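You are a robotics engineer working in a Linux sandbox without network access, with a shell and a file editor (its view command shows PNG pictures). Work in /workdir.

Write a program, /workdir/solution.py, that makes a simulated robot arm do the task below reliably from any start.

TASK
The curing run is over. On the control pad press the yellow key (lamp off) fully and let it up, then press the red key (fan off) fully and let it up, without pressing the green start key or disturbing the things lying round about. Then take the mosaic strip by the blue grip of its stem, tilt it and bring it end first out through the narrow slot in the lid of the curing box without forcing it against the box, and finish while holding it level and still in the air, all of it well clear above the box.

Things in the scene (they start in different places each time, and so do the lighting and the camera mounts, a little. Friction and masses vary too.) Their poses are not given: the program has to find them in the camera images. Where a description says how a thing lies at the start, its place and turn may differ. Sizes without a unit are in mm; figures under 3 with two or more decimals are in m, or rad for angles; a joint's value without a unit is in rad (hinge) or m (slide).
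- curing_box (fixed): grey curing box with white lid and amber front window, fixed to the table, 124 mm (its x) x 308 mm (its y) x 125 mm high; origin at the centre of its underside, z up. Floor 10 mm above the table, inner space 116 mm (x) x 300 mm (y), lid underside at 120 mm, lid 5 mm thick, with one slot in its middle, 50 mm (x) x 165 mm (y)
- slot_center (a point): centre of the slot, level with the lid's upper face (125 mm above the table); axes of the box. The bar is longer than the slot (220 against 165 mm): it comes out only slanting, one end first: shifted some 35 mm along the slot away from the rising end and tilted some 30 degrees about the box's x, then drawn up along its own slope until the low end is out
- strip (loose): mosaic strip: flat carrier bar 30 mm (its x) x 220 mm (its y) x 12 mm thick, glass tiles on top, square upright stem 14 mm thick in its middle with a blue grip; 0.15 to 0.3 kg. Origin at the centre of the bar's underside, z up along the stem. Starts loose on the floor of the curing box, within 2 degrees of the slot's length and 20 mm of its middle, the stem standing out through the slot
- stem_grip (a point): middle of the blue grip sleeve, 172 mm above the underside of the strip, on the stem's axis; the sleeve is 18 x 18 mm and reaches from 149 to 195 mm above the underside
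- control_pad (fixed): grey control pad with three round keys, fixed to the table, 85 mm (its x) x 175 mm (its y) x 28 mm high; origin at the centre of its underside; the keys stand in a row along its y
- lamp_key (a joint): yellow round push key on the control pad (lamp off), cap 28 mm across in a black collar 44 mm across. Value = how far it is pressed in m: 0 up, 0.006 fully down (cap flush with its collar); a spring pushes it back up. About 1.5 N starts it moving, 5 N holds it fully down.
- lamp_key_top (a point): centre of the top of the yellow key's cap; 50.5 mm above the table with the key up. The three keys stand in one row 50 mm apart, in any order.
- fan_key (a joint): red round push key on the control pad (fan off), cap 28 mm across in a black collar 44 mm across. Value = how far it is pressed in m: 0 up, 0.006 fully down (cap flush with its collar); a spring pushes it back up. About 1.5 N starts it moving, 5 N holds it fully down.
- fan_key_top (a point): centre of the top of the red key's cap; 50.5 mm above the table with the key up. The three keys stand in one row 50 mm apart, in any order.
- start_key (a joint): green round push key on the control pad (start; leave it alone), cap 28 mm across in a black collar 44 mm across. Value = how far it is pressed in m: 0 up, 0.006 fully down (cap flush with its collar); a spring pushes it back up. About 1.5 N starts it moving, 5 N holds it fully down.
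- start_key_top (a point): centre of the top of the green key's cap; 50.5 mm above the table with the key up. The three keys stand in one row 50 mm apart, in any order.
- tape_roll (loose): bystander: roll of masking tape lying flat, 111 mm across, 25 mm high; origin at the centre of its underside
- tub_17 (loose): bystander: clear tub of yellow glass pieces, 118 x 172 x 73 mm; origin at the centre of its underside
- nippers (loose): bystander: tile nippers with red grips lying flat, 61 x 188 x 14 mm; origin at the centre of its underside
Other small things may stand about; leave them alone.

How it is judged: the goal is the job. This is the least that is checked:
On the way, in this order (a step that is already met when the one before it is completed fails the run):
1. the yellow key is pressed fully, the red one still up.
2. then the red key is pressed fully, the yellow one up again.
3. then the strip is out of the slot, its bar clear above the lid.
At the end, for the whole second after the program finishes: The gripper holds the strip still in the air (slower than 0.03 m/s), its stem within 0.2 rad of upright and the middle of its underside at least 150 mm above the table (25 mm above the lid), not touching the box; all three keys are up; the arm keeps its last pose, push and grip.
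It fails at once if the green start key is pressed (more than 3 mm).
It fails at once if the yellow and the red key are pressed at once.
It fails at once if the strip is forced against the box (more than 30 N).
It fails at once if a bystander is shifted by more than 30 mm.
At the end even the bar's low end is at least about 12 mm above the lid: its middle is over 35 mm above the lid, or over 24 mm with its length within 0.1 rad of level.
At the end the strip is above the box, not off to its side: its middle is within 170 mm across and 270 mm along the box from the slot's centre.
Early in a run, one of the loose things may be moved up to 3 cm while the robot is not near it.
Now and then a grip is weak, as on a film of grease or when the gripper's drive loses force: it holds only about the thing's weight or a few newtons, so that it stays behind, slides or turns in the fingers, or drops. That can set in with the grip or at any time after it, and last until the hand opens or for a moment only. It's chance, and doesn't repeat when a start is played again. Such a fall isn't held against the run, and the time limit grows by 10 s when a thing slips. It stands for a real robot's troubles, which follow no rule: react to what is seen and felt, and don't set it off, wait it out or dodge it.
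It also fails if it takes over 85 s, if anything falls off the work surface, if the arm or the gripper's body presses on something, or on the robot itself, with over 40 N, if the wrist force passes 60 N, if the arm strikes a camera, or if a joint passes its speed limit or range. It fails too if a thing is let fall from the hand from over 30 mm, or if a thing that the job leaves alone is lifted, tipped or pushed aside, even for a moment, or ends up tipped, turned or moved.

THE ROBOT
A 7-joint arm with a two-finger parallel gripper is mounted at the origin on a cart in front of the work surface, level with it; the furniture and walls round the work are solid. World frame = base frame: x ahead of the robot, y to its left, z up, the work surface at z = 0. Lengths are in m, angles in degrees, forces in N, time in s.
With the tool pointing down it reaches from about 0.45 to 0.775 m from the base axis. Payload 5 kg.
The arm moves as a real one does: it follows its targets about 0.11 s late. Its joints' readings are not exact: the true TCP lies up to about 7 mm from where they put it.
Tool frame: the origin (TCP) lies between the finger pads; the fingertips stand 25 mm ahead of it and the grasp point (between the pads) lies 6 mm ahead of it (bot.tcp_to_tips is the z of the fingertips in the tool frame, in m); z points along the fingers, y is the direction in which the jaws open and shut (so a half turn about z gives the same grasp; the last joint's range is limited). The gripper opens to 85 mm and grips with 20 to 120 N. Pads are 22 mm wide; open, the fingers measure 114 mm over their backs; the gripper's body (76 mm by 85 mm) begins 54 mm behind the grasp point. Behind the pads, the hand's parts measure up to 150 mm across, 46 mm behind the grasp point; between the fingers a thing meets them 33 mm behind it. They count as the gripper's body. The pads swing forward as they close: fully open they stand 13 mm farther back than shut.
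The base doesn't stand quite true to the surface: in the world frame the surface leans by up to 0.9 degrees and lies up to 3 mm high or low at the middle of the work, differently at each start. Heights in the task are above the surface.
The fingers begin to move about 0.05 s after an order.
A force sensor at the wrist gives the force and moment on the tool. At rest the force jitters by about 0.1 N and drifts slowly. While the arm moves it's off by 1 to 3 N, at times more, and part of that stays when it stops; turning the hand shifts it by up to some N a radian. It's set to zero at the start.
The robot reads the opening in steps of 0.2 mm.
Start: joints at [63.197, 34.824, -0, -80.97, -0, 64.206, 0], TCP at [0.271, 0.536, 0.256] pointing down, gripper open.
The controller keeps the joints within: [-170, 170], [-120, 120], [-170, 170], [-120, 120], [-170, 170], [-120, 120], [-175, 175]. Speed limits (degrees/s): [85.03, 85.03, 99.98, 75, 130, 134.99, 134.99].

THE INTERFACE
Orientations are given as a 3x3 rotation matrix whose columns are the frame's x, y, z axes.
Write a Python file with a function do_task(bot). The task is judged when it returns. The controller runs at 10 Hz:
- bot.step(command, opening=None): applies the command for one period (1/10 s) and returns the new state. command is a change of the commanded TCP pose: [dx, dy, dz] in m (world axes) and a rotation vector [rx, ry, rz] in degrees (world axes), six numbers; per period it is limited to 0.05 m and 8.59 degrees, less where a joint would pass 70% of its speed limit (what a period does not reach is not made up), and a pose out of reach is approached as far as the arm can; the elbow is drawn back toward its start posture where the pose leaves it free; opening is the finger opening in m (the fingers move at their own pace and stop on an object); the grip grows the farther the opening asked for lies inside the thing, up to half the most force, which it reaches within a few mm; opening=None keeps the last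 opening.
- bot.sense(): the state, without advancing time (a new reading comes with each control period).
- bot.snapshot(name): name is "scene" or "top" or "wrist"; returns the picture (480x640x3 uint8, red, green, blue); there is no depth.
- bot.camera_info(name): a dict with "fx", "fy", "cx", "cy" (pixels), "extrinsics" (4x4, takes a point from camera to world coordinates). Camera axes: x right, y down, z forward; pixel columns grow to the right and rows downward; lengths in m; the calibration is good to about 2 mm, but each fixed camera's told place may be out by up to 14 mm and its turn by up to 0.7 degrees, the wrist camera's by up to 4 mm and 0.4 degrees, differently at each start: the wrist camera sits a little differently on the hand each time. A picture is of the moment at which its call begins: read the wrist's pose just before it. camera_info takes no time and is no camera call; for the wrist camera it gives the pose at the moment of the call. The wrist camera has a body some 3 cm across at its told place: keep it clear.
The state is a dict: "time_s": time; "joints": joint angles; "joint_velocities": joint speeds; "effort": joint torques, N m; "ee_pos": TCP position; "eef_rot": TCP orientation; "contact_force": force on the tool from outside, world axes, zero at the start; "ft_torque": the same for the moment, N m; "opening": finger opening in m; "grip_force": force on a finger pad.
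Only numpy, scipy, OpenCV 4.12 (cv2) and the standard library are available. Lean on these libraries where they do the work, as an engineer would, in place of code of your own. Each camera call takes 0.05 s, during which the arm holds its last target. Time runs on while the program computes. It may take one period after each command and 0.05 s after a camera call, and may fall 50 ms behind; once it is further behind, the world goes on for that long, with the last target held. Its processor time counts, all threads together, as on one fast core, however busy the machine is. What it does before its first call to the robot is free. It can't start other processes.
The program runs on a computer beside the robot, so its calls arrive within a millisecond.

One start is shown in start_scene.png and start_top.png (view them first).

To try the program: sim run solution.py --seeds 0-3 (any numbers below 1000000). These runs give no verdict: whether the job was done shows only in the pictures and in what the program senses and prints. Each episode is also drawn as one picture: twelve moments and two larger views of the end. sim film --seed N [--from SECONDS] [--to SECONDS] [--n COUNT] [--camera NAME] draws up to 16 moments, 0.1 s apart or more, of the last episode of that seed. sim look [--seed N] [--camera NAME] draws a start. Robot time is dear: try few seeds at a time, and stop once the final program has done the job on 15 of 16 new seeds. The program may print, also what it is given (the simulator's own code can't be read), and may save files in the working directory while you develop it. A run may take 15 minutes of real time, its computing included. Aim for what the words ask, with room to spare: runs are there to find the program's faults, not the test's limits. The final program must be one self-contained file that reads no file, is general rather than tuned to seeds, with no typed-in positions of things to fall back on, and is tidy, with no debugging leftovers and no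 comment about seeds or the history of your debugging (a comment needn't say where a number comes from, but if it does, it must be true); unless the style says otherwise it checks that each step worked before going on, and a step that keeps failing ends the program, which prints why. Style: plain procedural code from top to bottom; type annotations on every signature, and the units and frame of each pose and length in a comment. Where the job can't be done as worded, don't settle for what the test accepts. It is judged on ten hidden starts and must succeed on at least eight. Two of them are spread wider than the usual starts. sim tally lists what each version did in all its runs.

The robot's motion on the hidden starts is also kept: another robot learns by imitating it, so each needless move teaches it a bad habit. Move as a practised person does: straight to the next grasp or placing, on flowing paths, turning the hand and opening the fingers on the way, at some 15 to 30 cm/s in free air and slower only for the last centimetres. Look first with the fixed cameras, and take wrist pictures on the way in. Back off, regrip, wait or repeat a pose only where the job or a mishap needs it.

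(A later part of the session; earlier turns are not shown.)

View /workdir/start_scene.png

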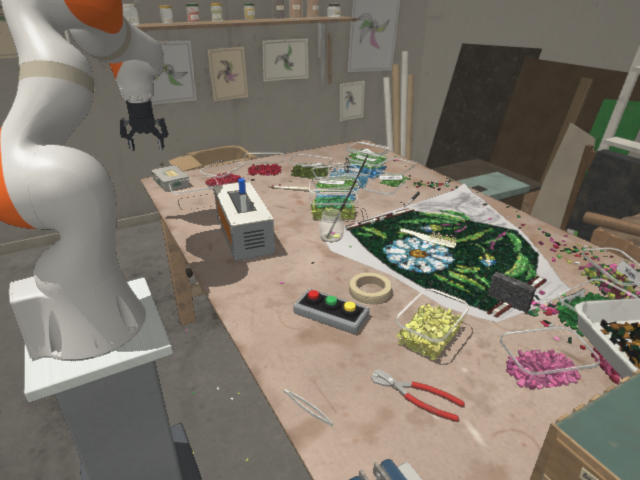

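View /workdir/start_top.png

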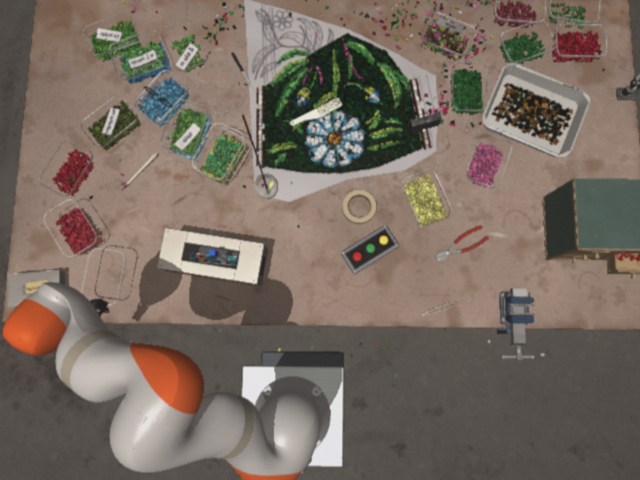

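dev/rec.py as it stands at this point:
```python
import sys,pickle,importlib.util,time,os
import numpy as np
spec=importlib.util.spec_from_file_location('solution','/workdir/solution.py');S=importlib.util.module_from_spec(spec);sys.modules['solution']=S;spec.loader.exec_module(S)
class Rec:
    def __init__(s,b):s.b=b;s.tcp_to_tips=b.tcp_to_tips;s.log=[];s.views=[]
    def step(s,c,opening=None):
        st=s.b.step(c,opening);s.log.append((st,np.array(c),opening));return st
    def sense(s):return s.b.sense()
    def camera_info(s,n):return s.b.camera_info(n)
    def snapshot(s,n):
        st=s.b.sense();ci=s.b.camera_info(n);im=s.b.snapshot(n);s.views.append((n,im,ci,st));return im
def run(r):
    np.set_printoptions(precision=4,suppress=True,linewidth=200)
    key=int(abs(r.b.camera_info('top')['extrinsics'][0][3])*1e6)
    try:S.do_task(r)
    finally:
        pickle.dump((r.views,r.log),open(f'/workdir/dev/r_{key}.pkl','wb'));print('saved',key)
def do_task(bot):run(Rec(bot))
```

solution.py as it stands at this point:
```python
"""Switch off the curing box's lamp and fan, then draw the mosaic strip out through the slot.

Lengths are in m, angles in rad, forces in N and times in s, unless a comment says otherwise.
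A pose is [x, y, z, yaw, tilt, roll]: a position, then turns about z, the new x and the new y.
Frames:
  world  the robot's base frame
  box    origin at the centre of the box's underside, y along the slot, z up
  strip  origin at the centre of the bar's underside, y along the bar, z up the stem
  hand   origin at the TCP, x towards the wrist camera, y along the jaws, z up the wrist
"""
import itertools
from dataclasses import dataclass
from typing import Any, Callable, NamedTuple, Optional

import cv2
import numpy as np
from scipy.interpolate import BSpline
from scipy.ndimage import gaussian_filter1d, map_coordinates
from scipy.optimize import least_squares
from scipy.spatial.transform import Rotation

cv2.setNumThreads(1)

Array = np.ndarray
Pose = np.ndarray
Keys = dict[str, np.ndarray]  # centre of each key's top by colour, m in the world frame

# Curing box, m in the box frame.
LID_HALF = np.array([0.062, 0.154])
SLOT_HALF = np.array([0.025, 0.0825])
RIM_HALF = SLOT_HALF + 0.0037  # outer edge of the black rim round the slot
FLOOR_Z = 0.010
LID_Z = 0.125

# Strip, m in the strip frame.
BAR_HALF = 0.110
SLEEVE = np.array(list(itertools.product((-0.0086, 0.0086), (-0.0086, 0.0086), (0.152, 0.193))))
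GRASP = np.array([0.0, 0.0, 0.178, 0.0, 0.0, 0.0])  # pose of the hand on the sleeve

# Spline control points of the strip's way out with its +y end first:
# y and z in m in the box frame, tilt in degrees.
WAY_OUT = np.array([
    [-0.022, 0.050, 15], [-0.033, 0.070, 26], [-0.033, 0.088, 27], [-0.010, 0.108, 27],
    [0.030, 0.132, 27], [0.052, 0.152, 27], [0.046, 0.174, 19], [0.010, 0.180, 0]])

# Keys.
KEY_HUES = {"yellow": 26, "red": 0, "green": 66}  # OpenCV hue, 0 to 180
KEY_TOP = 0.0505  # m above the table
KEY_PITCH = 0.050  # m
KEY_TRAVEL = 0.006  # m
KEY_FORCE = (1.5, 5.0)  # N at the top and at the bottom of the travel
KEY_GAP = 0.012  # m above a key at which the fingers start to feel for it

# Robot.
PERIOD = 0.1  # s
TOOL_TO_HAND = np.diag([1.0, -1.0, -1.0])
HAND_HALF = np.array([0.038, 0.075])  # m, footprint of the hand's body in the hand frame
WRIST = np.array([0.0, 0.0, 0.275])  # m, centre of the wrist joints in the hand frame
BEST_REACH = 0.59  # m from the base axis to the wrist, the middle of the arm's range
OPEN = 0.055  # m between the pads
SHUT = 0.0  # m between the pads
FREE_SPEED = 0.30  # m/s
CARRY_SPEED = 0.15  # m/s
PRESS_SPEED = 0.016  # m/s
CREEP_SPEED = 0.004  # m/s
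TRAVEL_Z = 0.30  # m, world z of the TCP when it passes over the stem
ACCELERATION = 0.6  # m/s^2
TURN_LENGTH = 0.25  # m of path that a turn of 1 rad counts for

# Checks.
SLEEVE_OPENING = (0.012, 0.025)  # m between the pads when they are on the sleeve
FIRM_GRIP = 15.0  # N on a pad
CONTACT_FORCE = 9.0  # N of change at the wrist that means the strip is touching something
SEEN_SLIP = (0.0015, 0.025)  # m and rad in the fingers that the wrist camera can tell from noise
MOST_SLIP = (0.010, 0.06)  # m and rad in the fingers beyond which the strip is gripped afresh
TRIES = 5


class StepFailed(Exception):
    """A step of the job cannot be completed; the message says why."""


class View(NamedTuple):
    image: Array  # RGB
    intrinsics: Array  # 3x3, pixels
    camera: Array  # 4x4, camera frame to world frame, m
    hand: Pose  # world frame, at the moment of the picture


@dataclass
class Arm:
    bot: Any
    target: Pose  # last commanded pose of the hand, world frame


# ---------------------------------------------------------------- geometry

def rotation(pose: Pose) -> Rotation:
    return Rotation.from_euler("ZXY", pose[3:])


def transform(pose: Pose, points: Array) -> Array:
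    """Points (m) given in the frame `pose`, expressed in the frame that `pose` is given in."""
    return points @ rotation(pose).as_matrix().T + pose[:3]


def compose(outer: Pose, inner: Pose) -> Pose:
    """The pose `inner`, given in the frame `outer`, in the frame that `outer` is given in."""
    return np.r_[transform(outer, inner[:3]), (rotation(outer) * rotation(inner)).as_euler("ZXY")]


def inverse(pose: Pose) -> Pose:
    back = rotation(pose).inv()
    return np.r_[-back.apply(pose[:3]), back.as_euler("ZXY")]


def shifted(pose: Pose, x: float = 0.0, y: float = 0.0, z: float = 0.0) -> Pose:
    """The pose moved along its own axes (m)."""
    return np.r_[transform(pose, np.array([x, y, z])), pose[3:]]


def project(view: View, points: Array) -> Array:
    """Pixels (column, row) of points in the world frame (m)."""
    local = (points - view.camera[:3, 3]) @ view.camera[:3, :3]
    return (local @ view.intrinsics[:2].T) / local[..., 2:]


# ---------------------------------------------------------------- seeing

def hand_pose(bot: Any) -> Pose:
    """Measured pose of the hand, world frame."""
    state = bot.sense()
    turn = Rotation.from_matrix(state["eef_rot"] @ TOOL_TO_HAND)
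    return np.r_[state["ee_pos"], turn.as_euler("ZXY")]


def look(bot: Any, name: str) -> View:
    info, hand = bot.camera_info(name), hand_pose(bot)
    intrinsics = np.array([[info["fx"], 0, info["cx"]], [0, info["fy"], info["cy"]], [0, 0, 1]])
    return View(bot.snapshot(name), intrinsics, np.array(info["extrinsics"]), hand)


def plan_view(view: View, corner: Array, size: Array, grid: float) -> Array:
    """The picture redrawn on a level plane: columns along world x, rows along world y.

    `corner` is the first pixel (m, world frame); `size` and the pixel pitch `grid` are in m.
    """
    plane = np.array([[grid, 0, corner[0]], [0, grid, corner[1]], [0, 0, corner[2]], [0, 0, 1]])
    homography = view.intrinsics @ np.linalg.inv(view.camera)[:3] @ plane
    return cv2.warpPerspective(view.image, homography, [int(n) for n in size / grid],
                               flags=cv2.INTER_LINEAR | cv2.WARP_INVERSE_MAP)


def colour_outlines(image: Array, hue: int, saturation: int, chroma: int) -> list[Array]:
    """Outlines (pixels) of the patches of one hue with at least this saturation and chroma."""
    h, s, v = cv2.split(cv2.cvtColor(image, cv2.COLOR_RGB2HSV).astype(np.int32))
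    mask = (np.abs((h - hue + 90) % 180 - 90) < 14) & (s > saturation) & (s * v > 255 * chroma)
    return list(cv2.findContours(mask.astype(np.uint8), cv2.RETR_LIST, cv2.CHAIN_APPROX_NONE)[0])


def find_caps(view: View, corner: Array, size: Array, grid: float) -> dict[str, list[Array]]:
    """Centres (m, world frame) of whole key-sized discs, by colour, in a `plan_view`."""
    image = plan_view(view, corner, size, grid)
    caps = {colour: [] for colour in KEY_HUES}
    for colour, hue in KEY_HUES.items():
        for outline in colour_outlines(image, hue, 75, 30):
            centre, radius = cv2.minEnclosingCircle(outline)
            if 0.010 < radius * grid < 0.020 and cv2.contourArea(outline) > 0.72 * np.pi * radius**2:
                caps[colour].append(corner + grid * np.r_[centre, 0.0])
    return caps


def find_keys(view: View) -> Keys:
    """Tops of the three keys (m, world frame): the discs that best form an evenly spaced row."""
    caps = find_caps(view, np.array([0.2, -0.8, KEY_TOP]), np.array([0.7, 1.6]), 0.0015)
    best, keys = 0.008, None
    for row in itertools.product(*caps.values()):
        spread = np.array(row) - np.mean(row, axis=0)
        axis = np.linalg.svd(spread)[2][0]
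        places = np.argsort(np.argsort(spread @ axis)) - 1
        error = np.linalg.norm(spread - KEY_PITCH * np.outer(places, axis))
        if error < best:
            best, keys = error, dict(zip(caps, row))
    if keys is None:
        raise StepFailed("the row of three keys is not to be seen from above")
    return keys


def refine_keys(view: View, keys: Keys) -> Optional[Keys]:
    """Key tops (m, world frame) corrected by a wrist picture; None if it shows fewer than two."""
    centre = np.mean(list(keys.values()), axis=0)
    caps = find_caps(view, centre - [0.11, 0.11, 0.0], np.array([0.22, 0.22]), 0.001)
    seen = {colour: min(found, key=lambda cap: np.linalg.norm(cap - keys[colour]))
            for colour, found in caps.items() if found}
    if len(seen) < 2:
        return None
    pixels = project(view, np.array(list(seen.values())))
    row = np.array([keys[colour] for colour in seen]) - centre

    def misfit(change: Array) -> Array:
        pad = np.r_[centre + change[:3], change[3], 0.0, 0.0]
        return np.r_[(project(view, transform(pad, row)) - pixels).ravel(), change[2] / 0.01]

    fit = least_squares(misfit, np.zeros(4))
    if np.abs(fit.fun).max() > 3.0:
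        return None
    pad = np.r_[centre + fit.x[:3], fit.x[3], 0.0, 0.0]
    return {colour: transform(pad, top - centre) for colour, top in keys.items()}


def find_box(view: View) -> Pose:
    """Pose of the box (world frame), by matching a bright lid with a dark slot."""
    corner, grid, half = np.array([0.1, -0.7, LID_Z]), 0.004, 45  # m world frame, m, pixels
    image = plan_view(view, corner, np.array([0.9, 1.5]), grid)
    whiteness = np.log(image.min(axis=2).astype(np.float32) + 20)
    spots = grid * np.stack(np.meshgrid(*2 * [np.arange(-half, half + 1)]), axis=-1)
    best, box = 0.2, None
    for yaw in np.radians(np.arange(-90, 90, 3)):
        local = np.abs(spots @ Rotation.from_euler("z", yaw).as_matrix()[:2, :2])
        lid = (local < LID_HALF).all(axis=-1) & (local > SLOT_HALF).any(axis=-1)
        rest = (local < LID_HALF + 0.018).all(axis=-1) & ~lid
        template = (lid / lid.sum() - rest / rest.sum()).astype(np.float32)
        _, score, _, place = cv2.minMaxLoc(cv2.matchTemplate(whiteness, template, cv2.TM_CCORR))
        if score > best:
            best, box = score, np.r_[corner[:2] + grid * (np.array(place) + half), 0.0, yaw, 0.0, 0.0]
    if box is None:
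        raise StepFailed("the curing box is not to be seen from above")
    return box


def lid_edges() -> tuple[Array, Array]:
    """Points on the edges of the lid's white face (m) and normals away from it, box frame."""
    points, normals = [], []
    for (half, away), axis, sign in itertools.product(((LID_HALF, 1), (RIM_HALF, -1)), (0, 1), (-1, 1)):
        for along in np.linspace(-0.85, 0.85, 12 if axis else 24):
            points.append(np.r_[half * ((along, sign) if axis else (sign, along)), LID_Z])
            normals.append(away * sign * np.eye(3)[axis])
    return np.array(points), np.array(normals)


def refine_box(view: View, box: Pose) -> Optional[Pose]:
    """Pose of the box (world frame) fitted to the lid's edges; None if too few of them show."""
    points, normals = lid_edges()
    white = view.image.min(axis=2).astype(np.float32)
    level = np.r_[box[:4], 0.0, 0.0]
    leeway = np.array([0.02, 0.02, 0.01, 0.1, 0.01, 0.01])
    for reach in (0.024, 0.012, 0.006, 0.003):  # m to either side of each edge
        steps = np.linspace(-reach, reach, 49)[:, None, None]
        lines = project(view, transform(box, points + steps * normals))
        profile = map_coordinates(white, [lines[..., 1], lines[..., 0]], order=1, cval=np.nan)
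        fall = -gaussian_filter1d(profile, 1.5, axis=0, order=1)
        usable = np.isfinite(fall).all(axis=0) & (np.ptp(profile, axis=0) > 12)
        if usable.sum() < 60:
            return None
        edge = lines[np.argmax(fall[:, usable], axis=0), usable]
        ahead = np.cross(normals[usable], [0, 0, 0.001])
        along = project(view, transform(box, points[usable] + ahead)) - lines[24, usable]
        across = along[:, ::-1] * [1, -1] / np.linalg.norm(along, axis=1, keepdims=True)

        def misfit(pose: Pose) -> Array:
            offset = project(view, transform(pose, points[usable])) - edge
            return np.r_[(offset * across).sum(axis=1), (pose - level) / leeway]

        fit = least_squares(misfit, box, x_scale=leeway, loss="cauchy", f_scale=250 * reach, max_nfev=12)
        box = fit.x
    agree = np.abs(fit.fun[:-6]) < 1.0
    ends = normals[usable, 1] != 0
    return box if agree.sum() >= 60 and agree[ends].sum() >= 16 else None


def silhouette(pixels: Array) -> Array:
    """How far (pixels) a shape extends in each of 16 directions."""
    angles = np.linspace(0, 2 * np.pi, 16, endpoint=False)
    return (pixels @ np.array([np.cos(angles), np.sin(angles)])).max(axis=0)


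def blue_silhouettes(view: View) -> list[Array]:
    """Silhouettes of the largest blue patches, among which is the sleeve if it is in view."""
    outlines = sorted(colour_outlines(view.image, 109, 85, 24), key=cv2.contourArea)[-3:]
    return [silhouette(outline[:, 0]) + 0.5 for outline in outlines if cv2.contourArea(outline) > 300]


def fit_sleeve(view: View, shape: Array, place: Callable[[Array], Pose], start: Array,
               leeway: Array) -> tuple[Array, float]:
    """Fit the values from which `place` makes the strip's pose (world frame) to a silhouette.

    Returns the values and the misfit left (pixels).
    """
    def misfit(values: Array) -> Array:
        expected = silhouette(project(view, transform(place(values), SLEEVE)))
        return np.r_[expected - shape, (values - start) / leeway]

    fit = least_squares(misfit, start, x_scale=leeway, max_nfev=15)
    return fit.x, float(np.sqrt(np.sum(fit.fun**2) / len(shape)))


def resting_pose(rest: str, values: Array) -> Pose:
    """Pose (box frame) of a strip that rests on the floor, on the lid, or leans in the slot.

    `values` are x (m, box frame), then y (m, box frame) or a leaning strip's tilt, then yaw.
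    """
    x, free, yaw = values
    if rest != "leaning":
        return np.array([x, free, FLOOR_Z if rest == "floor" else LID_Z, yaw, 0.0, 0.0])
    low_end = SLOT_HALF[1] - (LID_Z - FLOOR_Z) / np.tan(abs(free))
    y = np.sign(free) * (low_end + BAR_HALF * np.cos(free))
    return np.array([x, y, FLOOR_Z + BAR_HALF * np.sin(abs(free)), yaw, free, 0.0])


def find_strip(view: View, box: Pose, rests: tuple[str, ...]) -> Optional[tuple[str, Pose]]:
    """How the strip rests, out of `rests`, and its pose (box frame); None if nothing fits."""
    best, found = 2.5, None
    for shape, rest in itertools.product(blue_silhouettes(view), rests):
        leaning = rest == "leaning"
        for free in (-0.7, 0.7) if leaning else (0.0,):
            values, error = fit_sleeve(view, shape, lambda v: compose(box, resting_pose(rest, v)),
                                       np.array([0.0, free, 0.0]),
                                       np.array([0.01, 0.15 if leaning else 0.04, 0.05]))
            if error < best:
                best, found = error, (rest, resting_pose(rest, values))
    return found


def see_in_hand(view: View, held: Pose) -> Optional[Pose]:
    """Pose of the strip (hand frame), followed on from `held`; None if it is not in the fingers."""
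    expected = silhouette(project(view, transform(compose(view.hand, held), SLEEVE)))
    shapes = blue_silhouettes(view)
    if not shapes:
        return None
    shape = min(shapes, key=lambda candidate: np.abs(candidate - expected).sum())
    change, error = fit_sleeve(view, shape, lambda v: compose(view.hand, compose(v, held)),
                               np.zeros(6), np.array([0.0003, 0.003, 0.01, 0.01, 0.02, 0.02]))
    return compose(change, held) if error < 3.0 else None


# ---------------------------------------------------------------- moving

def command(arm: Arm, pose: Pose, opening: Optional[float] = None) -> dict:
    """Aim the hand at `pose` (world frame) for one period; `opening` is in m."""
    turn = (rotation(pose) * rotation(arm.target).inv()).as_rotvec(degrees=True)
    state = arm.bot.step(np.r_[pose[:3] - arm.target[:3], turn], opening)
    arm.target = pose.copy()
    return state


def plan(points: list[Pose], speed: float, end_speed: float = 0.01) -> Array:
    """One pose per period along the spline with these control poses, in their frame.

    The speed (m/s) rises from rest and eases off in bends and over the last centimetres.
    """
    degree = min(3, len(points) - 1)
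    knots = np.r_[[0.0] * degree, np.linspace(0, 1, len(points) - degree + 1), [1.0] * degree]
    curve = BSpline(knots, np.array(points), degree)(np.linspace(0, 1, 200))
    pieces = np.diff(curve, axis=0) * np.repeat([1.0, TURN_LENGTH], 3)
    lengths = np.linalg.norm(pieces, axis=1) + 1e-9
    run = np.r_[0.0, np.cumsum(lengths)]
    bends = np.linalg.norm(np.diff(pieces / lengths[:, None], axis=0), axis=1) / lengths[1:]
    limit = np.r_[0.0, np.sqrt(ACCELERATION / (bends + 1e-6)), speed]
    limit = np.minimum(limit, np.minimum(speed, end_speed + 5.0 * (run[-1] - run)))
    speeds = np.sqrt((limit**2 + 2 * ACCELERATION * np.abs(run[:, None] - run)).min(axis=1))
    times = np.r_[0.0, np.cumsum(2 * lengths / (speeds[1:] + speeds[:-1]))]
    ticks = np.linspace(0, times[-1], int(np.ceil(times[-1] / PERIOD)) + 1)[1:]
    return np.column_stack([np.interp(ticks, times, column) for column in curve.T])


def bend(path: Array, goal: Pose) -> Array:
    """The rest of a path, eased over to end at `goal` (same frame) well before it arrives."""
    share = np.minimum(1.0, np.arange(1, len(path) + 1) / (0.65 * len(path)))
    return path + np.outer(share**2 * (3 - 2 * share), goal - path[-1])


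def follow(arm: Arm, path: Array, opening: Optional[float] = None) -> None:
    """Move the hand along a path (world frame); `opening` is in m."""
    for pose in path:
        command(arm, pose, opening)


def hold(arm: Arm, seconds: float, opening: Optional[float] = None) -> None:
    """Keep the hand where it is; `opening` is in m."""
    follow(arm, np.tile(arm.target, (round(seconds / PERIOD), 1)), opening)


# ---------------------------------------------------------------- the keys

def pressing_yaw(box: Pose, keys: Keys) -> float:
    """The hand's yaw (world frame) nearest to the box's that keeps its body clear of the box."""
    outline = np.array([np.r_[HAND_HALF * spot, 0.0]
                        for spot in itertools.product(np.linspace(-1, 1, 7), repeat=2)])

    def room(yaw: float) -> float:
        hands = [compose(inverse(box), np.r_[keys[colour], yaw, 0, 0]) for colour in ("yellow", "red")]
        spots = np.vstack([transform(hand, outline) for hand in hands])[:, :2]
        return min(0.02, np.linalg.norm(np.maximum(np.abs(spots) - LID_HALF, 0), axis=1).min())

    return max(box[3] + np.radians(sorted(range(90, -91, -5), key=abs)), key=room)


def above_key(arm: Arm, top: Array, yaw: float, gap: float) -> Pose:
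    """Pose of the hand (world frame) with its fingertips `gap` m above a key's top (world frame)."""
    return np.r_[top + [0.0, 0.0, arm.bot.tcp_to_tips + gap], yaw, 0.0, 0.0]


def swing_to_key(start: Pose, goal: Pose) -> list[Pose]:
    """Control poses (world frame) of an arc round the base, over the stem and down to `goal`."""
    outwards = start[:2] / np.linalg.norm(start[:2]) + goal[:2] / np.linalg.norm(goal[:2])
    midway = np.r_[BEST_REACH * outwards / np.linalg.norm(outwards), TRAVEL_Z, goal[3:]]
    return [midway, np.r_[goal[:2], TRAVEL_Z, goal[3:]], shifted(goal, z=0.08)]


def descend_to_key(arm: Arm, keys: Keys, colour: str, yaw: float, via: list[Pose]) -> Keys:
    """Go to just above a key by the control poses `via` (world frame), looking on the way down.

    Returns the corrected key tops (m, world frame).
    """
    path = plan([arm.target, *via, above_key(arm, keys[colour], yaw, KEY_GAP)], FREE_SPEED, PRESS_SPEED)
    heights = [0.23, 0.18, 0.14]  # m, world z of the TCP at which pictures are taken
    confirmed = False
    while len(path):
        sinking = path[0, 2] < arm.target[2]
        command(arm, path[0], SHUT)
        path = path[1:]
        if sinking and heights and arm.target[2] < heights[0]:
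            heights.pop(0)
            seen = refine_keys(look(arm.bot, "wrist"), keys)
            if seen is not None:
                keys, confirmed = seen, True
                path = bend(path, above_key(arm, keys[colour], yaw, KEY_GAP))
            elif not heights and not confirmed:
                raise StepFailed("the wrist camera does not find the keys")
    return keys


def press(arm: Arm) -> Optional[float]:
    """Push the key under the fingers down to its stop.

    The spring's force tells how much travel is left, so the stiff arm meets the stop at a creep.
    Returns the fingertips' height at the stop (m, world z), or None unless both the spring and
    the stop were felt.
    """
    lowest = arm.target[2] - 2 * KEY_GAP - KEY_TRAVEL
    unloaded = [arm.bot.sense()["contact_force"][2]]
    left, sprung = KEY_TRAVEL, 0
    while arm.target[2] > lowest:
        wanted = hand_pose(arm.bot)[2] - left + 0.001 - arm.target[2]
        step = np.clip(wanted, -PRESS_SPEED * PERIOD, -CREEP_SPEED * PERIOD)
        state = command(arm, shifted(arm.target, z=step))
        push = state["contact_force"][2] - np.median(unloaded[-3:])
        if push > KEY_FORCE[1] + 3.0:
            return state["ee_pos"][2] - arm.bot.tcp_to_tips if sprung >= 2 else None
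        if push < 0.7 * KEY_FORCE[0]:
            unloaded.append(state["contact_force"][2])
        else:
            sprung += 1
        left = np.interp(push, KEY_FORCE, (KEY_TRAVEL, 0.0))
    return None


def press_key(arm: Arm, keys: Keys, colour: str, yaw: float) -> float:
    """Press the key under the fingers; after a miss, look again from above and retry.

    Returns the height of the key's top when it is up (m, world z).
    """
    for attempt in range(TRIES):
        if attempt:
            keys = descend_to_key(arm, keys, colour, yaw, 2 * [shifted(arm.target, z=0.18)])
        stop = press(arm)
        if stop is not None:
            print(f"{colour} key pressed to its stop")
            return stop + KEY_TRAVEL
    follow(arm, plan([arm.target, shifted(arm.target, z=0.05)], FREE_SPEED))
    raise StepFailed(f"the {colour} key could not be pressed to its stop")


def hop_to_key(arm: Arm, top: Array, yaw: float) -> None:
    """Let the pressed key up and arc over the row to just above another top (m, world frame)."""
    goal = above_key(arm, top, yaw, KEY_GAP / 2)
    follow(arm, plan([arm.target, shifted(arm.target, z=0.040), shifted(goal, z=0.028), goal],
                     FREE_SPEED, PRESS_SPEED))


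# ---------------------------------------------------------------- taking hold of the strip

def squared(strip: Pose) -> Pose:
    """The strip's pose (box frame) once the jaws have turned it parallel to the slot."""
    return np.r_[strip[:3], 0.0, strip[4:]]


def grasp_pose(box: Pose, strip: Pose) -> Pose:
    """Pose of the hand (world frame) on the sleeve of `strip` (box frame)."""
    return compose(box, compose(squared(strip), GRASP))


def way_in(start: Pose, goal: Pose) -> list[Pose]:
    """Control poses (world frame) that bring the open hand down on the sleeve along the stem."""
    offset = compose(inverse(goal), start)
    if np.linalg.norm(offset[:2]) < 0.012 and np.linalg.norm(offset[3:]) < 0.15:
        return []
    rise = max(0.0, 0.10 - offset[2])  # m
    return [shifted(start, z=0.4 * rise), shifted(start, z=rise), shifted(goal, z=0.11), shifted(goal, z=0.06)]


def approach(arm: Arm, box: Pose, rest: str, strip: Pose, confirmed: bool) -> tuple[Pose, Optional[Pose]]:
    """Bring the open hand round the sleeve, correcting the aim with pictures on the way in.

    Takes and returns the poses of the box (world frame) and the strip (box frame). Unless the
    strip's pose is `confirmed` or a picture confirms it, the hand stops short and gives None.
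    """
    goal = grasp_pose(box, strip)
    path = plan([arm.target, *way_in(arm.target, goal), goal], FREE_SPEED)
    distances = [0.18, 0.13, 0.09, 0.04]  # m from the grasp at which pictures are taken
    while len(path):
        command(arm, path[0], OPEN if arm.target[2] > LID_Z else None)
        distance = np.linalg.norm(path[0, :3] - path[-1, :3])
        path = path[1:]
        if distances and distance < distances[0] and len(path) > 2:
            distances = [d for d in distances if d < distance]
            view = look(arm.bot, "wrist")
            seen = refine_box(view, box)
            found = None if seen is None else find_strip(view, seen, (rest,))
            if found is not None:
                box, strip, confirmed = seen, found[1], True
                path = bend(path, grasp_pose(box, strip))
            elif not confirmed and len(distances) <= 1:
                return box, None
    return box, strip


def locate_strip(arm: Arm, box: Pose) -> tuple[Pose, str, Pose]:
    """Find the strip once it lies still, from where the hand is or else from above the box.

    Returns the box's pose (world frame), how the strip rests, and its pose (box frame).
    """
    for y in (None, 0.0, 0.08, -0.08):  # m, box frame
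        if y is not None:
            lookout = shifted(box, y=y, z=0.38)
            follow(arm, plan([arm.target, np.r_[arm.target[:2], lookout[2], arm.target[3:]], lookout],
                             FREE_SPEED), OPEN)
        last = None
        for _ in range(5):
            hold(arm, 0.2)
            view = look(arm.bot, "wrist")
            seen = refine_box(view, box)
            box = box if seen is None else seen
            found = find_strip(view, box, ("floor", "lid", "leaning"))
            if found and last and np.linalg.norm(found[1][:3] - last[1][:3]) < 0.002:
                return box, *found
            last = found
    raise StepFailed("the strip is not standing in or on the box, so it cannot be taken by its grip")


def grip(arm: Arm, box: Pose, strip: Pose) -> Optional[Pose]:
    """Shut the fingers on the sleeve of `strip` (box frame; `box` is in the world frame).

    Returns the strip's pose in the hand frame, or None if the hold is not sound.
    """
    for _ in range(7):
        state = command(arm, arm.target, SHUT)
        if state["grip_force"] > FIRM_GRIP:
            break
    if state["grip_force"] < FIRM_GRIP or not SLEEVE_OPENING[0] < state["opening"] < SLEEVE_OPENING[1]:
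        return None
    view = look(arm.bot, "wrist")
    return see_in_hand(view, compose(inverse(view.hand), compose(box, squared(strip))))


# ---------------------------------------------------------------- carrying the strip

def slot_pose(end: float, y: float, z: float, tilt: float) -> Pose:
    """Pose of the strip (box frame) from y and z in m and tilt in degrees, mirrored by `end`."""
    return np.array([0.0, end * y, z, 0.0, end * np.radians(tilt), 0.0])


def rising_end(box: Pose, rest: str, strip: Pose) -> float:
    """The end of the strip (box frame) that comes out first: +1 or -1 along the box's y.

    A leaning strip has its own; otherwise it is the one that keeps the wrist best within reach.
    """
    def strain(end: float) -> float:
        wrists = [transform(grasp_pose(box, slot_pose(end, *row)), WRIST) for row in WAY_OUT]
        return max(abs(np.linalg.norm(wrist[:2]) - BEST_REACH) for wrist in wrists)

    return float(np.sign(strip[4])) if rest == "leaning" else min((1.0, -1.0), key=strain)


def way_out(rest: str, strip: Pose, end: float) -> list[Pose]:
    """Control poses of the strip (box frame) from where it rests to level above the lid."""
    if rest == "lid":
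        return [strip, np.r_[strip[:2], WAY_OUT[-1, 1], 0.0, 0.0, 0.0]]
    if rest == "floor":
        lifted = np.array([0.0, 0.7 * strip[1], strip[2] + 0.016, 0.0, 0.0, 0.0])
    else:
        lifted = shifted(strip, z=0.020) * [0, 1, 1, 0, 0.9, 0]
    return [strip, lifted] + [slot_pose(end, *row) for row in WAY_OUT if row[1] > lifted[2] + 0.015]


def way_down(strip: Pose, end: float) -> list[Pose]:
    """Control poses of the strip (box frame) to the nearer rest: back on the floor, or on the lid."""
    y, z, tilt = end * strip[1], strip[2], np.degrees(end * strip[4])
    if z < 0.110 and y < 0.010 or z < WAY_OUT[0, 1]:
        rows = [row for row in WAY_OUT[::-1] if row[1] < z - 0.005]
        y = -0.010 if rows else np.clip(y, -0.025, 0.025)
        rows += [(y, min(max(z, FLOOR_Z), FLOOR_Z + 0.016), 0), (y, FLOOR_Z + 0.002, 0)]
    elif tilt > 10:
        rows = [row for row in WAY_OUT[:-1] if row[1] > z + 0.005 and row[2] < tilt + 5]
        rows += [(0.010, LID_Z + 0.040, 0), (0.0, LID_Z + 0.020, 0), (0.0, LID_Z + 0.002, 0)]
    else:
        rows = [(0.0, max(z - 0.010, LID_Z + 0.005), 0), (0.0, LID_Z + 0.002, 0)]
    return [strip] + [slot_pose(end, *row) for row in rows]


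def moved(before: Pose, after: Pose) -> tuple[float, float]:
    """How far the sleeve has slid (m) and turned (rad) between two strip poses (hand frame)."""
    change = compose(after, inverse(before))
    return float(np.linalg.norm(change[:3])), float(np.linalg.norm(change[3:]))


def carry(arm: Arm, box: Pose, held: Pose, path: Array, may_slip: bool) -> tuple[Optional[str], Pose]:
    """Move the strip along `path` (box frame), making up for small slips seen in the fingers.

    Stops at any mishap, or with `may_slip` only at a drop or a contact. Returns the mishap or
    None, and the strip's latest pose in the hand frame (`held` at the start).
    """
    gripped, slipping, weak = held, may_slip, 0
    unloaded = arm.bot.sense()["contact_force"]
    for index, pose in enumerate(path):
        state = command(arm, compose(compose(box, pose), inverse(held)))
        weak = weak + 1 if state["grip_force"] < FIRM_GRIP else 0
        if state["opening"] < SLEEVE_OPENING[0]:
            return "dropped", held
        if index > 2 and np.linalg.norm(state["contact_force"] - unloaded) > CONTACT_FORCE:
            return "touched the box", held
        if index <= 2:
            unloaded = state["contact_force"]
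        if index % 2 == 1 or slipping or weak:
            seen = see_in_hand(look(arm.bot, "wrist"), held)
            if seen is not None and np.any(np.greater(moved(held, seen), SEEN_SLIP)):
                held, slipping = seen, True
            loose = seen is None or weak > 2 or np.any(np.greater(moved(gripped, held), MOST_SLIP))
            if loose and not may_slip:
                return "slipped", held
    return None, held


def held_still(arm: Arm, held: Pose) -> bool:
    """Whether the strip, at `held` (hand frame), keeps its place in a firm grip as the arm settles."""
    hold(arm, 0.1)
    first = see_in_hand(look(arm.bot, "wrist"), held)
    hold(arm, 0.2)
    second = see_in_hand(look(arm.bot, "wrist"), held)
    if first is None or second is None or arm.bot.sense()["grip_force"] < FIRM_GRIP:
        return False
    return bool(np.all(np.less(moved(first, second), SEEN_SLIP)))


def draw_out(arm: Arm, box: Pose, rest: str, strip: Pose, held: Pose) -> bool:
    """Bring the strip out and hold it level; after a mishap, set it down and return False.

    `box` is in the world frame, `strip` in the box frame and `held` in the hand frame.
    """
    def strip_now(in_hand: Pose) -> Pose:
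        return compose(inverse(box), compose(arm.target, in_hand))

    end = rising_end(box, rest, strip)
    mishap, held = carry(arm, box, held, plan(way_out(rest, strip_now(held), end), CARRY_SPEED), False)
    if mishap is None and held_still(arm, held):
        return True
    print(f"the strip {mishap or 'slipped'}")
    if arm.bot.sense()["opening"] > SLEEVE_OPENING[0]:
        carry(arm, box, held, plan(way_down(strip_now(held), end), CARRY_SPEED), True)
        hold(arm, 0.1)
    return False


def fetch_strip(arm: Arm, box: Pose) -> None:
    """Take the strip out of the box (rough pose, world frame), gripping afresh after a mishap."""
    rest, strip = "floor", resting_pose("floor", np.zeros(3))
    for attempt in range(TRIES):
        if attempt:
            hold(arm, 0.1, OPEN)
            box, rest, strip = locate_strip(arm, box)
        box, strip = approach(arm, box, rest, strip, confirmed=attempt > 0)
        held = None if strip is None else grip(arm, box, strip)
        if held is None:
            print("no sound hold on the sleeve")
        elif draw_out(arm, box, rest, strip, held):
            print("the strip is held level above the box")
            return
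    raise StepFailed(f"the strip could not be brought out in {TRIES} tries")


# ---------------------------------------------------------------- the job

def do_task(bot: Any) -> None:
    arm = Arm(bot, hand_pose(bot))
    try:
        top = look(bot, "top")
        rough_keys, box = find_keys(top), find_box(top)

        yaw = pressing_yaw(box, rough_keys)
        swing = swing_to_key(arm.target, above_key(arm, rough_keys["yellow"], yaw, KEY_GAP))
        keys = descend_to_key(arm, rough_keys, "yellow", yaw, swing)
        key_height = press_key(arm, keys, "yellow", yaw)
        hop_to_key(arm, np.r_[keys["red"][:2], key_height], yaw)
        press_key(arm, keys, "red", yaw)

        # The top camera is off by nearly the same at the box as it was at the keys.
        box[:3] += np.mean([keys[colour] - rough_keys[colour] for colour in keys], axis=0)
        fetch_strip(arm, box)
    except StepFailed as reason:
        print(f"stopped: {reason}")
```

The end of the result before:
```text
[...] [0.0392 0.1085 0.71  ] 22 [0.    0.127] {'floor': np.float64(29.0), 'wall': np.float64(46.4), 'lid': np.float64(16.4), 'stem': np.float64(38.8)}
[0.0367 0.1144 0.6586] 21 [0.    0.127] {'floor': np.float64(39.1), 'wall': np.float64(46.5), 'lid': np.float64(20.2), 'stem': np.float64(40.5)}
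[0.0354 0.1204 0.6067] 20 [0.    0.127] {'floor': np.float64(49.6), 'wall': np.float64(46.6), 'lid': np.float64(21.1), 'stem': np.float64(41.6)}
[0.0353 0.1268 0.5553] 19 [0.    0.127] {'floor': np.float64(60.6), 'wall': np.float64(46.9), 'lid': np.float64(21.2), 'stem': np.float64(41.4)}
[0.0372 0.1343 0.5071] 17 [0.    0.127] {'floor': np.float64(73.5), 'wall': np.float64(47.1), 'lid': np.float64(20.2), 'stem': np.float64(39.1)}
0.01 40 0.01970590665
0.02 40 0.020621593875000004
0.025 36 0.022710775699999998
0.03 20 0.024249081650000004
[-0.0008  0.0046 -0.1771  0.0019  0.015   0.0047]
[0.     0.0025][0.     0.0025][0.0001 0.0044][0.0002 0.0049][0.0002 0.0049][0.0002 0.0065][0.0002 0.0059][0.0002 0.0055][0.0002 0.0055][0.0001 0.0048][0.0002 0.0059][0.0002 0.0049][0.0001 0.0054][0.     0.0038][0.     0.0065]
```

```bash
cd /workdir; python3 - <<'E'
s=open('solution.py').read()
a=s.index('def see_in_hand'); b=s.index('# ---------------------------------------------------------------- moving')
s=s[:a]+'''def sleeve_near(view: View, held: Pose) -> tuple[Array, Optional[Array]]:
    """The sleeve's silhouette for a strip at `held` (hand frame), and the nearest one seen."""
    expected = silhouette(project(view, transform(compose(view.hand, held), SLEEVE)))
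    return expected, min(blue_silhouettes(view), key=lambda s: np.abs(s - expected).sum(), default=None)


def see_hold(view: View, held: Pose) -> Optional[Hold]:
    """The hold just after the jaws have squared and centred a strip at about `held` (hand frame)."""
    _, shape = sleeve_near(view, held)
    if shape is None:
        return None
    place, error = fit_sleeve(view, shape, lambda v: compose(view.hand, np.r_[v, held[3:]]), held[:3],
                              np.array([0.001, 0.005, 0.005]))
    return Hold(np.r_[place, held[3:]], shape) if error < 3.0 else None


def track_hold(view: View, last: Hold) -> Optional[Hold]:
    """The hold, followed on from the last one seen; None if the sleeve has left the fingers."""
    expected, shape = sleeve_near(view, last.pose)
    if shape is None:
        return None
    change, error = fit_sleeve(view, expected + shape - last.shape,
                               lambda v: compose(view.hand, compose(v, last.pose)),
                               np.zeros(6), np.array([0.0003, 0.003, 0.01, 0.01, 0.02, 0.02]))
    return Hold(compose(change, last.pose), shape) if error < 3.0 else None


'''+s[b:]
s=s.replace('''@dataclass
class Arm''','''class Hold(NamedTuple):
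    pose: Pose  # of the strip, hand frame
    shape: Array  # the sleeve's silhouette in the wrist picture at that pose, pixels


@dataclass
class Arm''')
s=s.replace('def hold(','def wait(').replace('    hold(arm,','    wait(arm,')
s=s.replace('''strip: Pose) -> Optional[Pose]:
    """Shut the fingers''','''strip: Pose) -> Optional[Hold]:
    """Shut the fingers''').replace("Returns the strip's pose in the hand frame, or None if the hold is not sound.","Returns the hold, or None if it is not sound.").replace("return see_in_hand(view, compose(inverse","return see_hold(view, compose(inverse")
a=s.index('def moved'); b=s.index('def fetch_strip')
s=s[:a]+'''def slipped(before: Hold, after: Optional[Hold], limits: tuple[float, float]) -> bool:
    """Whether the sleeve is gone, or has slid or turned beyond `limits` (m and rad, hand frame)."""
    if after is None:
        return True
    change = compose(after.pose, inverse(before.pose))
    return bool(np.linalg.norm(change[:3]) > limits[0] or np.linalg.norm(change[3:]) > limits[1])


def carry(arm: Arm, box: Pose, hold: Hold, path: Array, may_slip: bool) -> tuple[Optional[str], Hold]:
    """Move the strip along `path` (box frame), making up for small slips seen in the fingers.

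    Stops at any mishap, or with `may_slip` only at a drop or a contact.
    Returns the mishap or None, and the latest hold.
    """
    first, slipping, weak = hold, may_slip, 0
    unloaded = arm.bot.sense()["contact_force"]
    for index, pose in enumerate(path):
        state = command(arm, compose(compose(box, pose), inverse(hold.pose)))
        weak = weak + 1 if state["grip_force"] < FIRM_GRIP else 0
        if state["opening"] < SLEEVE_OPENING[0]:
            return "dropped", hold
        if index > 2 and np.linalg.norm(state["contact_force"] - unloaded) > CONTACT_FORCE:
            return "touched the box", hold
        if index <= 2:
            unloaded = state["contact_force"]
        if index % 2 == 1 or slipping or weak:
            seen = track_hold(look(arm.bot, "wrist"), hold)
            if seen is not None and slipped(hold, seen, SEEN_SLIP):
                hold, slipping = seen, True
            if not may_slip and (weak > 2 or slipped(first, seen, MOST_SLIP)):
                return "slipped", hold
    return None, hold


def held_still(arm: Arm, hold: Hold) -> bool:
    """Whether the strip keeps its place in a firm grip while the arm settles."""
    wait(arm, 0.1)
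    first = track_hold(look(arm.bot, "wrist"), hold)
    if slipped(hold, first, MOST_SLIP):
        return False
    wait(arm, 0.2)
    second = track_hold(look(arm.bot, "wrist"), first)
    return not slipped(first, second, SEEN_SLIP) and arm.bot.sense()["grip_force"] > FIRM_GRIP


def draw_out(arm: Arm, box: Pose, rest: str, strip: Pose, hold: Hold) -> bool:
    """Bring the strip out and hold it level; after a mishap, set it down and return False.

    `box` is in the world frame and `strip` in the box frame.
    """
    def strip_at(held: Pose) -> Pose:
        return compose(inverse(box), compose(arm.target, held))

    end = rising_end(box, rest, strip)
    path = plan(way_out(rest, strip_at(hold.pose), end), CARRY_SPEED)
    mishap, hold = carry(arm, box, hold, path, may_slip=False)
    if mishap is None and held_still(arm, hold):
        return True
    print(f"the strip {mishap or 'slipped'}")
    if arm.bot.sense()["opening"] > SLEEVE_OPENING[0]:
        carry(arm, box, hold, plan(way_down(strip_at(hold.pose), end), CARRY_SPEED), may_slip=True)
        wait(arm, 0.1)
    return False


'''+s[b:]
s=s.replace('''        held = None if strip is None else grip(arm, box, strip)
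        if held is None:''','''        hold = None if strip is None else grip(arm, box, strip)
        if hold is None:''').replace("draw_out(arm, box, rest, strip, held)","draw_out(arm, box, rest, strip, hold)")
open('solution.py','w').write(s)
E
cat > dev/rec.py <<'E'
import sys,pickle,importlib.util,time,os
import numpy as np
spec=importlib.util.spec_from_file_location('solution','/workdir/solution.py');S=importlib.util.module_from_spec(spec);sys.modules['solution']=S;spec.loader.exec_module(S)
class Rec:
    def __init__(s,b):s.b=b;s.tcp_to_tips=b.tcp_to_tips;s.log=[];s.views=[]
    def step(s,c,opening=None):
        st=s.b.step(c,opening);s.log.append((st,np.array(c),opening));return st
    def sense(s):return s.b.sense()
    def camera_info(s,n):return s.b.camera_info(n)
    def snapshot(s,n):
        st=s.b.sense();ci=s.b.camera_info(n);im=s.b.snapshot(n);s.views.append((n,im,ci,st));return im
def trace(r,name,fmt):
    f=getattr(S,name)
    def g(*a,**k):
        o=f(*a,**k);t=fmt(o,a)
        if t is not None:print(f"{r.sense()['time_s']:.2f} {name}",t)
        return o
    setattr(S,name,g)
def run(r,job=None):
    np.set_printoptions(precision=4,suppress=True,linewidth=200)
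    key=int(abs(r.b.camera_info('top')['extrinsics'][0][3])*1e6)
    trace(r,'find_strip',lambda o,a:str(o) if o is None or len(a[2])>1 else None)
    trace(r,'refine_box',lambda o,a:'None' if o is None else None)
    trace(r,'refine_keys',lambda o,a:'None' if o is None else None)
    trace(r,'pressing_yaw',lambda o,a:(round(np.degrees(o)),round(np.degrees(a[0][3]))))
    trace(r,'press_key',lambda o,a:round(1e3*(o-a[1][a[2]][2]),1))
    trace(r,'approach',lambda o,a:f"{o[0]} {o[1]} boxshift {(o[0]-a[1])[:4]}")
    trace(r,'see_hold',lambda o,a:str(o and o.pose))
    def th(o,a):
        s=r.sense()
        if S.slipped(a[1],o,(.001,.017)) or s['grip_force']<30:return f"{o and S.compose(o.pose,S.inverse(a[1].pose))} op {s['opening']:.4f} g {s['grip_force']:.1f} F {s['contact_force'].round(1)}"
    trace(r,'track_hold',th)
    trace(r,'carry',lambda o,a:f"{o[0]} {S.compose(S.inverse(a[1]),S.compose(a[0].target,o[1].pose))} lagerr {np.abs(S.hand_pose(r)-a[0].target).max():.4f}")
    try:(job or S.do_task)(r)
    finally:
        pickle.dump((r.views,r.log),open(f'/workdir/dev/r_{key}.pkl','wb'));print('saved',key)
def do_task(bot):run(Rec(bot))
E
cat > dev/fault.py <<'E'
import sys;sys.path.insert(0,'/workdir/dev')
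from rec import *
FAULTS=eval(open('/workdir/dev/faults.txt').read())
class F(Rec):
    n=None;f=None
    def step(s,c,opening=None):
        if opening is not None and opening>.03:s.n=None
        if s.n is not None:
            s.n+=1;at,w,d=s.f
            if at<=s.n<at+d:opening=w
            elif s.n==at+d:opening=0.
        return super().step(c,opening)
def do_task(bot):
    r=F(bot);S.TRIES=9;d=S.draw_out
    def dd(*a):
        if FAULTS:r.f=FAULTS.pop(0);r.n=0;print('FAULT',r.f)
        return d(*a)
    S.draw_out=dd
    def job(b):
        arm=S.Arm(b,S.hand_pose(b));box=S.find_box(S.look(b,'top'))
        S.follow(arm,S.plan([arm.target,S.shifted(box,y=.03,z=.33)],.3),S.OPEN)
        o=S.refine_box(S.look(b,'wrist'),box)
        try:S.fetch_strip(arm,box if o is None else o)
        except S.StepFailed as e:print('stopped',e)
    run(r,job)
E
echo "[(1,.0178,99),(8,.0178,99),(12,.028,2),(17,.028,2),(20,.028,2),(26,.028,2)]" > dev/faults.txt; sim run dev/fault.py --seeds 2
```

```text
seed 2: ran (10.3 s)
  peaks (forces smoothed over 0.04 s; joint_speed as a share of its limit): {'wrist_N': 5.36, 'joint_speed': 0.45}
  printed:
    4.30 approach [ 0.5805  0.2131  0.003  -0.1281  0.0122 -0.0143] [ 0.0012  0.009   0.01   -0.0269  0.      0.    ] boxshift [-0.0003 -0.0004 -0.0005  0.0007]
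    4.75 see_hold [-0.001  -0.0014 -0.1771  0.     -0.0002  0.0003]
    FAULT (1, 0.0178, 99)
    5.00 track_hold [ 0.      0.      0.0001 -0.0004 -0.0012  0.0008] op 0.0179 g 16.3 F [-1.  -0.9 -3.3]
    5.25 track_hold [-0.     -0.     -0.      0.0001  0.0008  0.002 ] op 0.0179 g 16.4 F [ 0.1 -2.4 -1.3]
    5.50 track_hold [ 0.      0.0001  0.0003  0.0005 -0.0024 -0.0016] op 0.0179 g 16.4 F [-2.2 -3.3 -2.2]
    5.75 track_hold [-0.     -0.     -0.     -0.0001  0.0002  0.0016] op 0.0179 g 16.4 F [-0.1 -3.6 -2.4]
    6.00 track_hold [-0.     -0.0001 -0.     -0.0004 -0.0017  0.0044] op 0.0179 g 16.3 F [-0.9 -3.3 -2.6]
    6.25 track_hold [ 0.      0.      0.0001 -0.0019  0.0019  0.0007] op 0.0179 g 16.3 F [-0.7 -2.1 -1.5]
    6.50 track_hold [ 0.      0.      0.     -0.0018  0.0019  0.0004] op 0.0179 g 16.3 F [ 0.   0.4 -0.8]
    6.75 track_hold [ 0.      0.      0.     -0.0019  0.002   0.001 ] op 0.0179 g 16.3 F [ 1.2  2.  -1.4]
    7.00 track_hold [ 0.      0.      0.0001 -0.002   0.0018 -0.0008] op 0.0179 g 16.3 F [ 0.9  1.2 -1.2]
    7.25 track_hold [ 0.      0.      0.0001 -0.002   0.0026 -0.0003] op 0.0179 g 16.3 F [-0.4  0.9 -0.2]
    7.50 track_hold [ 0.      0.      0.0001 -0.0018  0.0018  0.0007] op 0.0179 g 16.3 F [ 0.5  1.3 -1.2]
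    7.75 track_hold [-0.     -0.      0.     -0.0004 -0.0023  0.0023] op 0.0179 g 16.3 F [-0.1  1.1 -2.4]
    8.00 track_hold [ 0.      0.0001  0.0002  0.0003 -0.0024 -0.0014] op 0.0179 g 16.3 F [-0.1  1.1 -1.2]
    8.25 track_hold [ 0.      0.0001  0.0002 -0.0006  0.002  -0.0017] op 0.0179 g 16.3 F [-0.1  1.  -2.2]
    8.50 track_hold [ 0.      0.      0.0002  0.0012 -0.0004 -0.0027] op 0.0179 g 16.3 F [ 0.1 -0.4 -2.6]
    8.60 carry None [-0.    0.01  0.18  0.    0.   -0.  ] lagerr 0.0108
    8.75 track_hold [-0.      0.      0.0002  0.0018  0.0011 -0.0023] op 0.0179 g 16.3 F [-0.2 -0.2 -2.7]
    9.00 track_hold [ 0.      0.     -0.     -0.0029  0.0014  0.0012] op 0.0179 g 16.3 F [-0.1 -0.4 -2.6]
    the strip is held level above the box
    saved 275170
seed 2 drawn, picture: /workdir/pics/film_5_2.png
1 run
```

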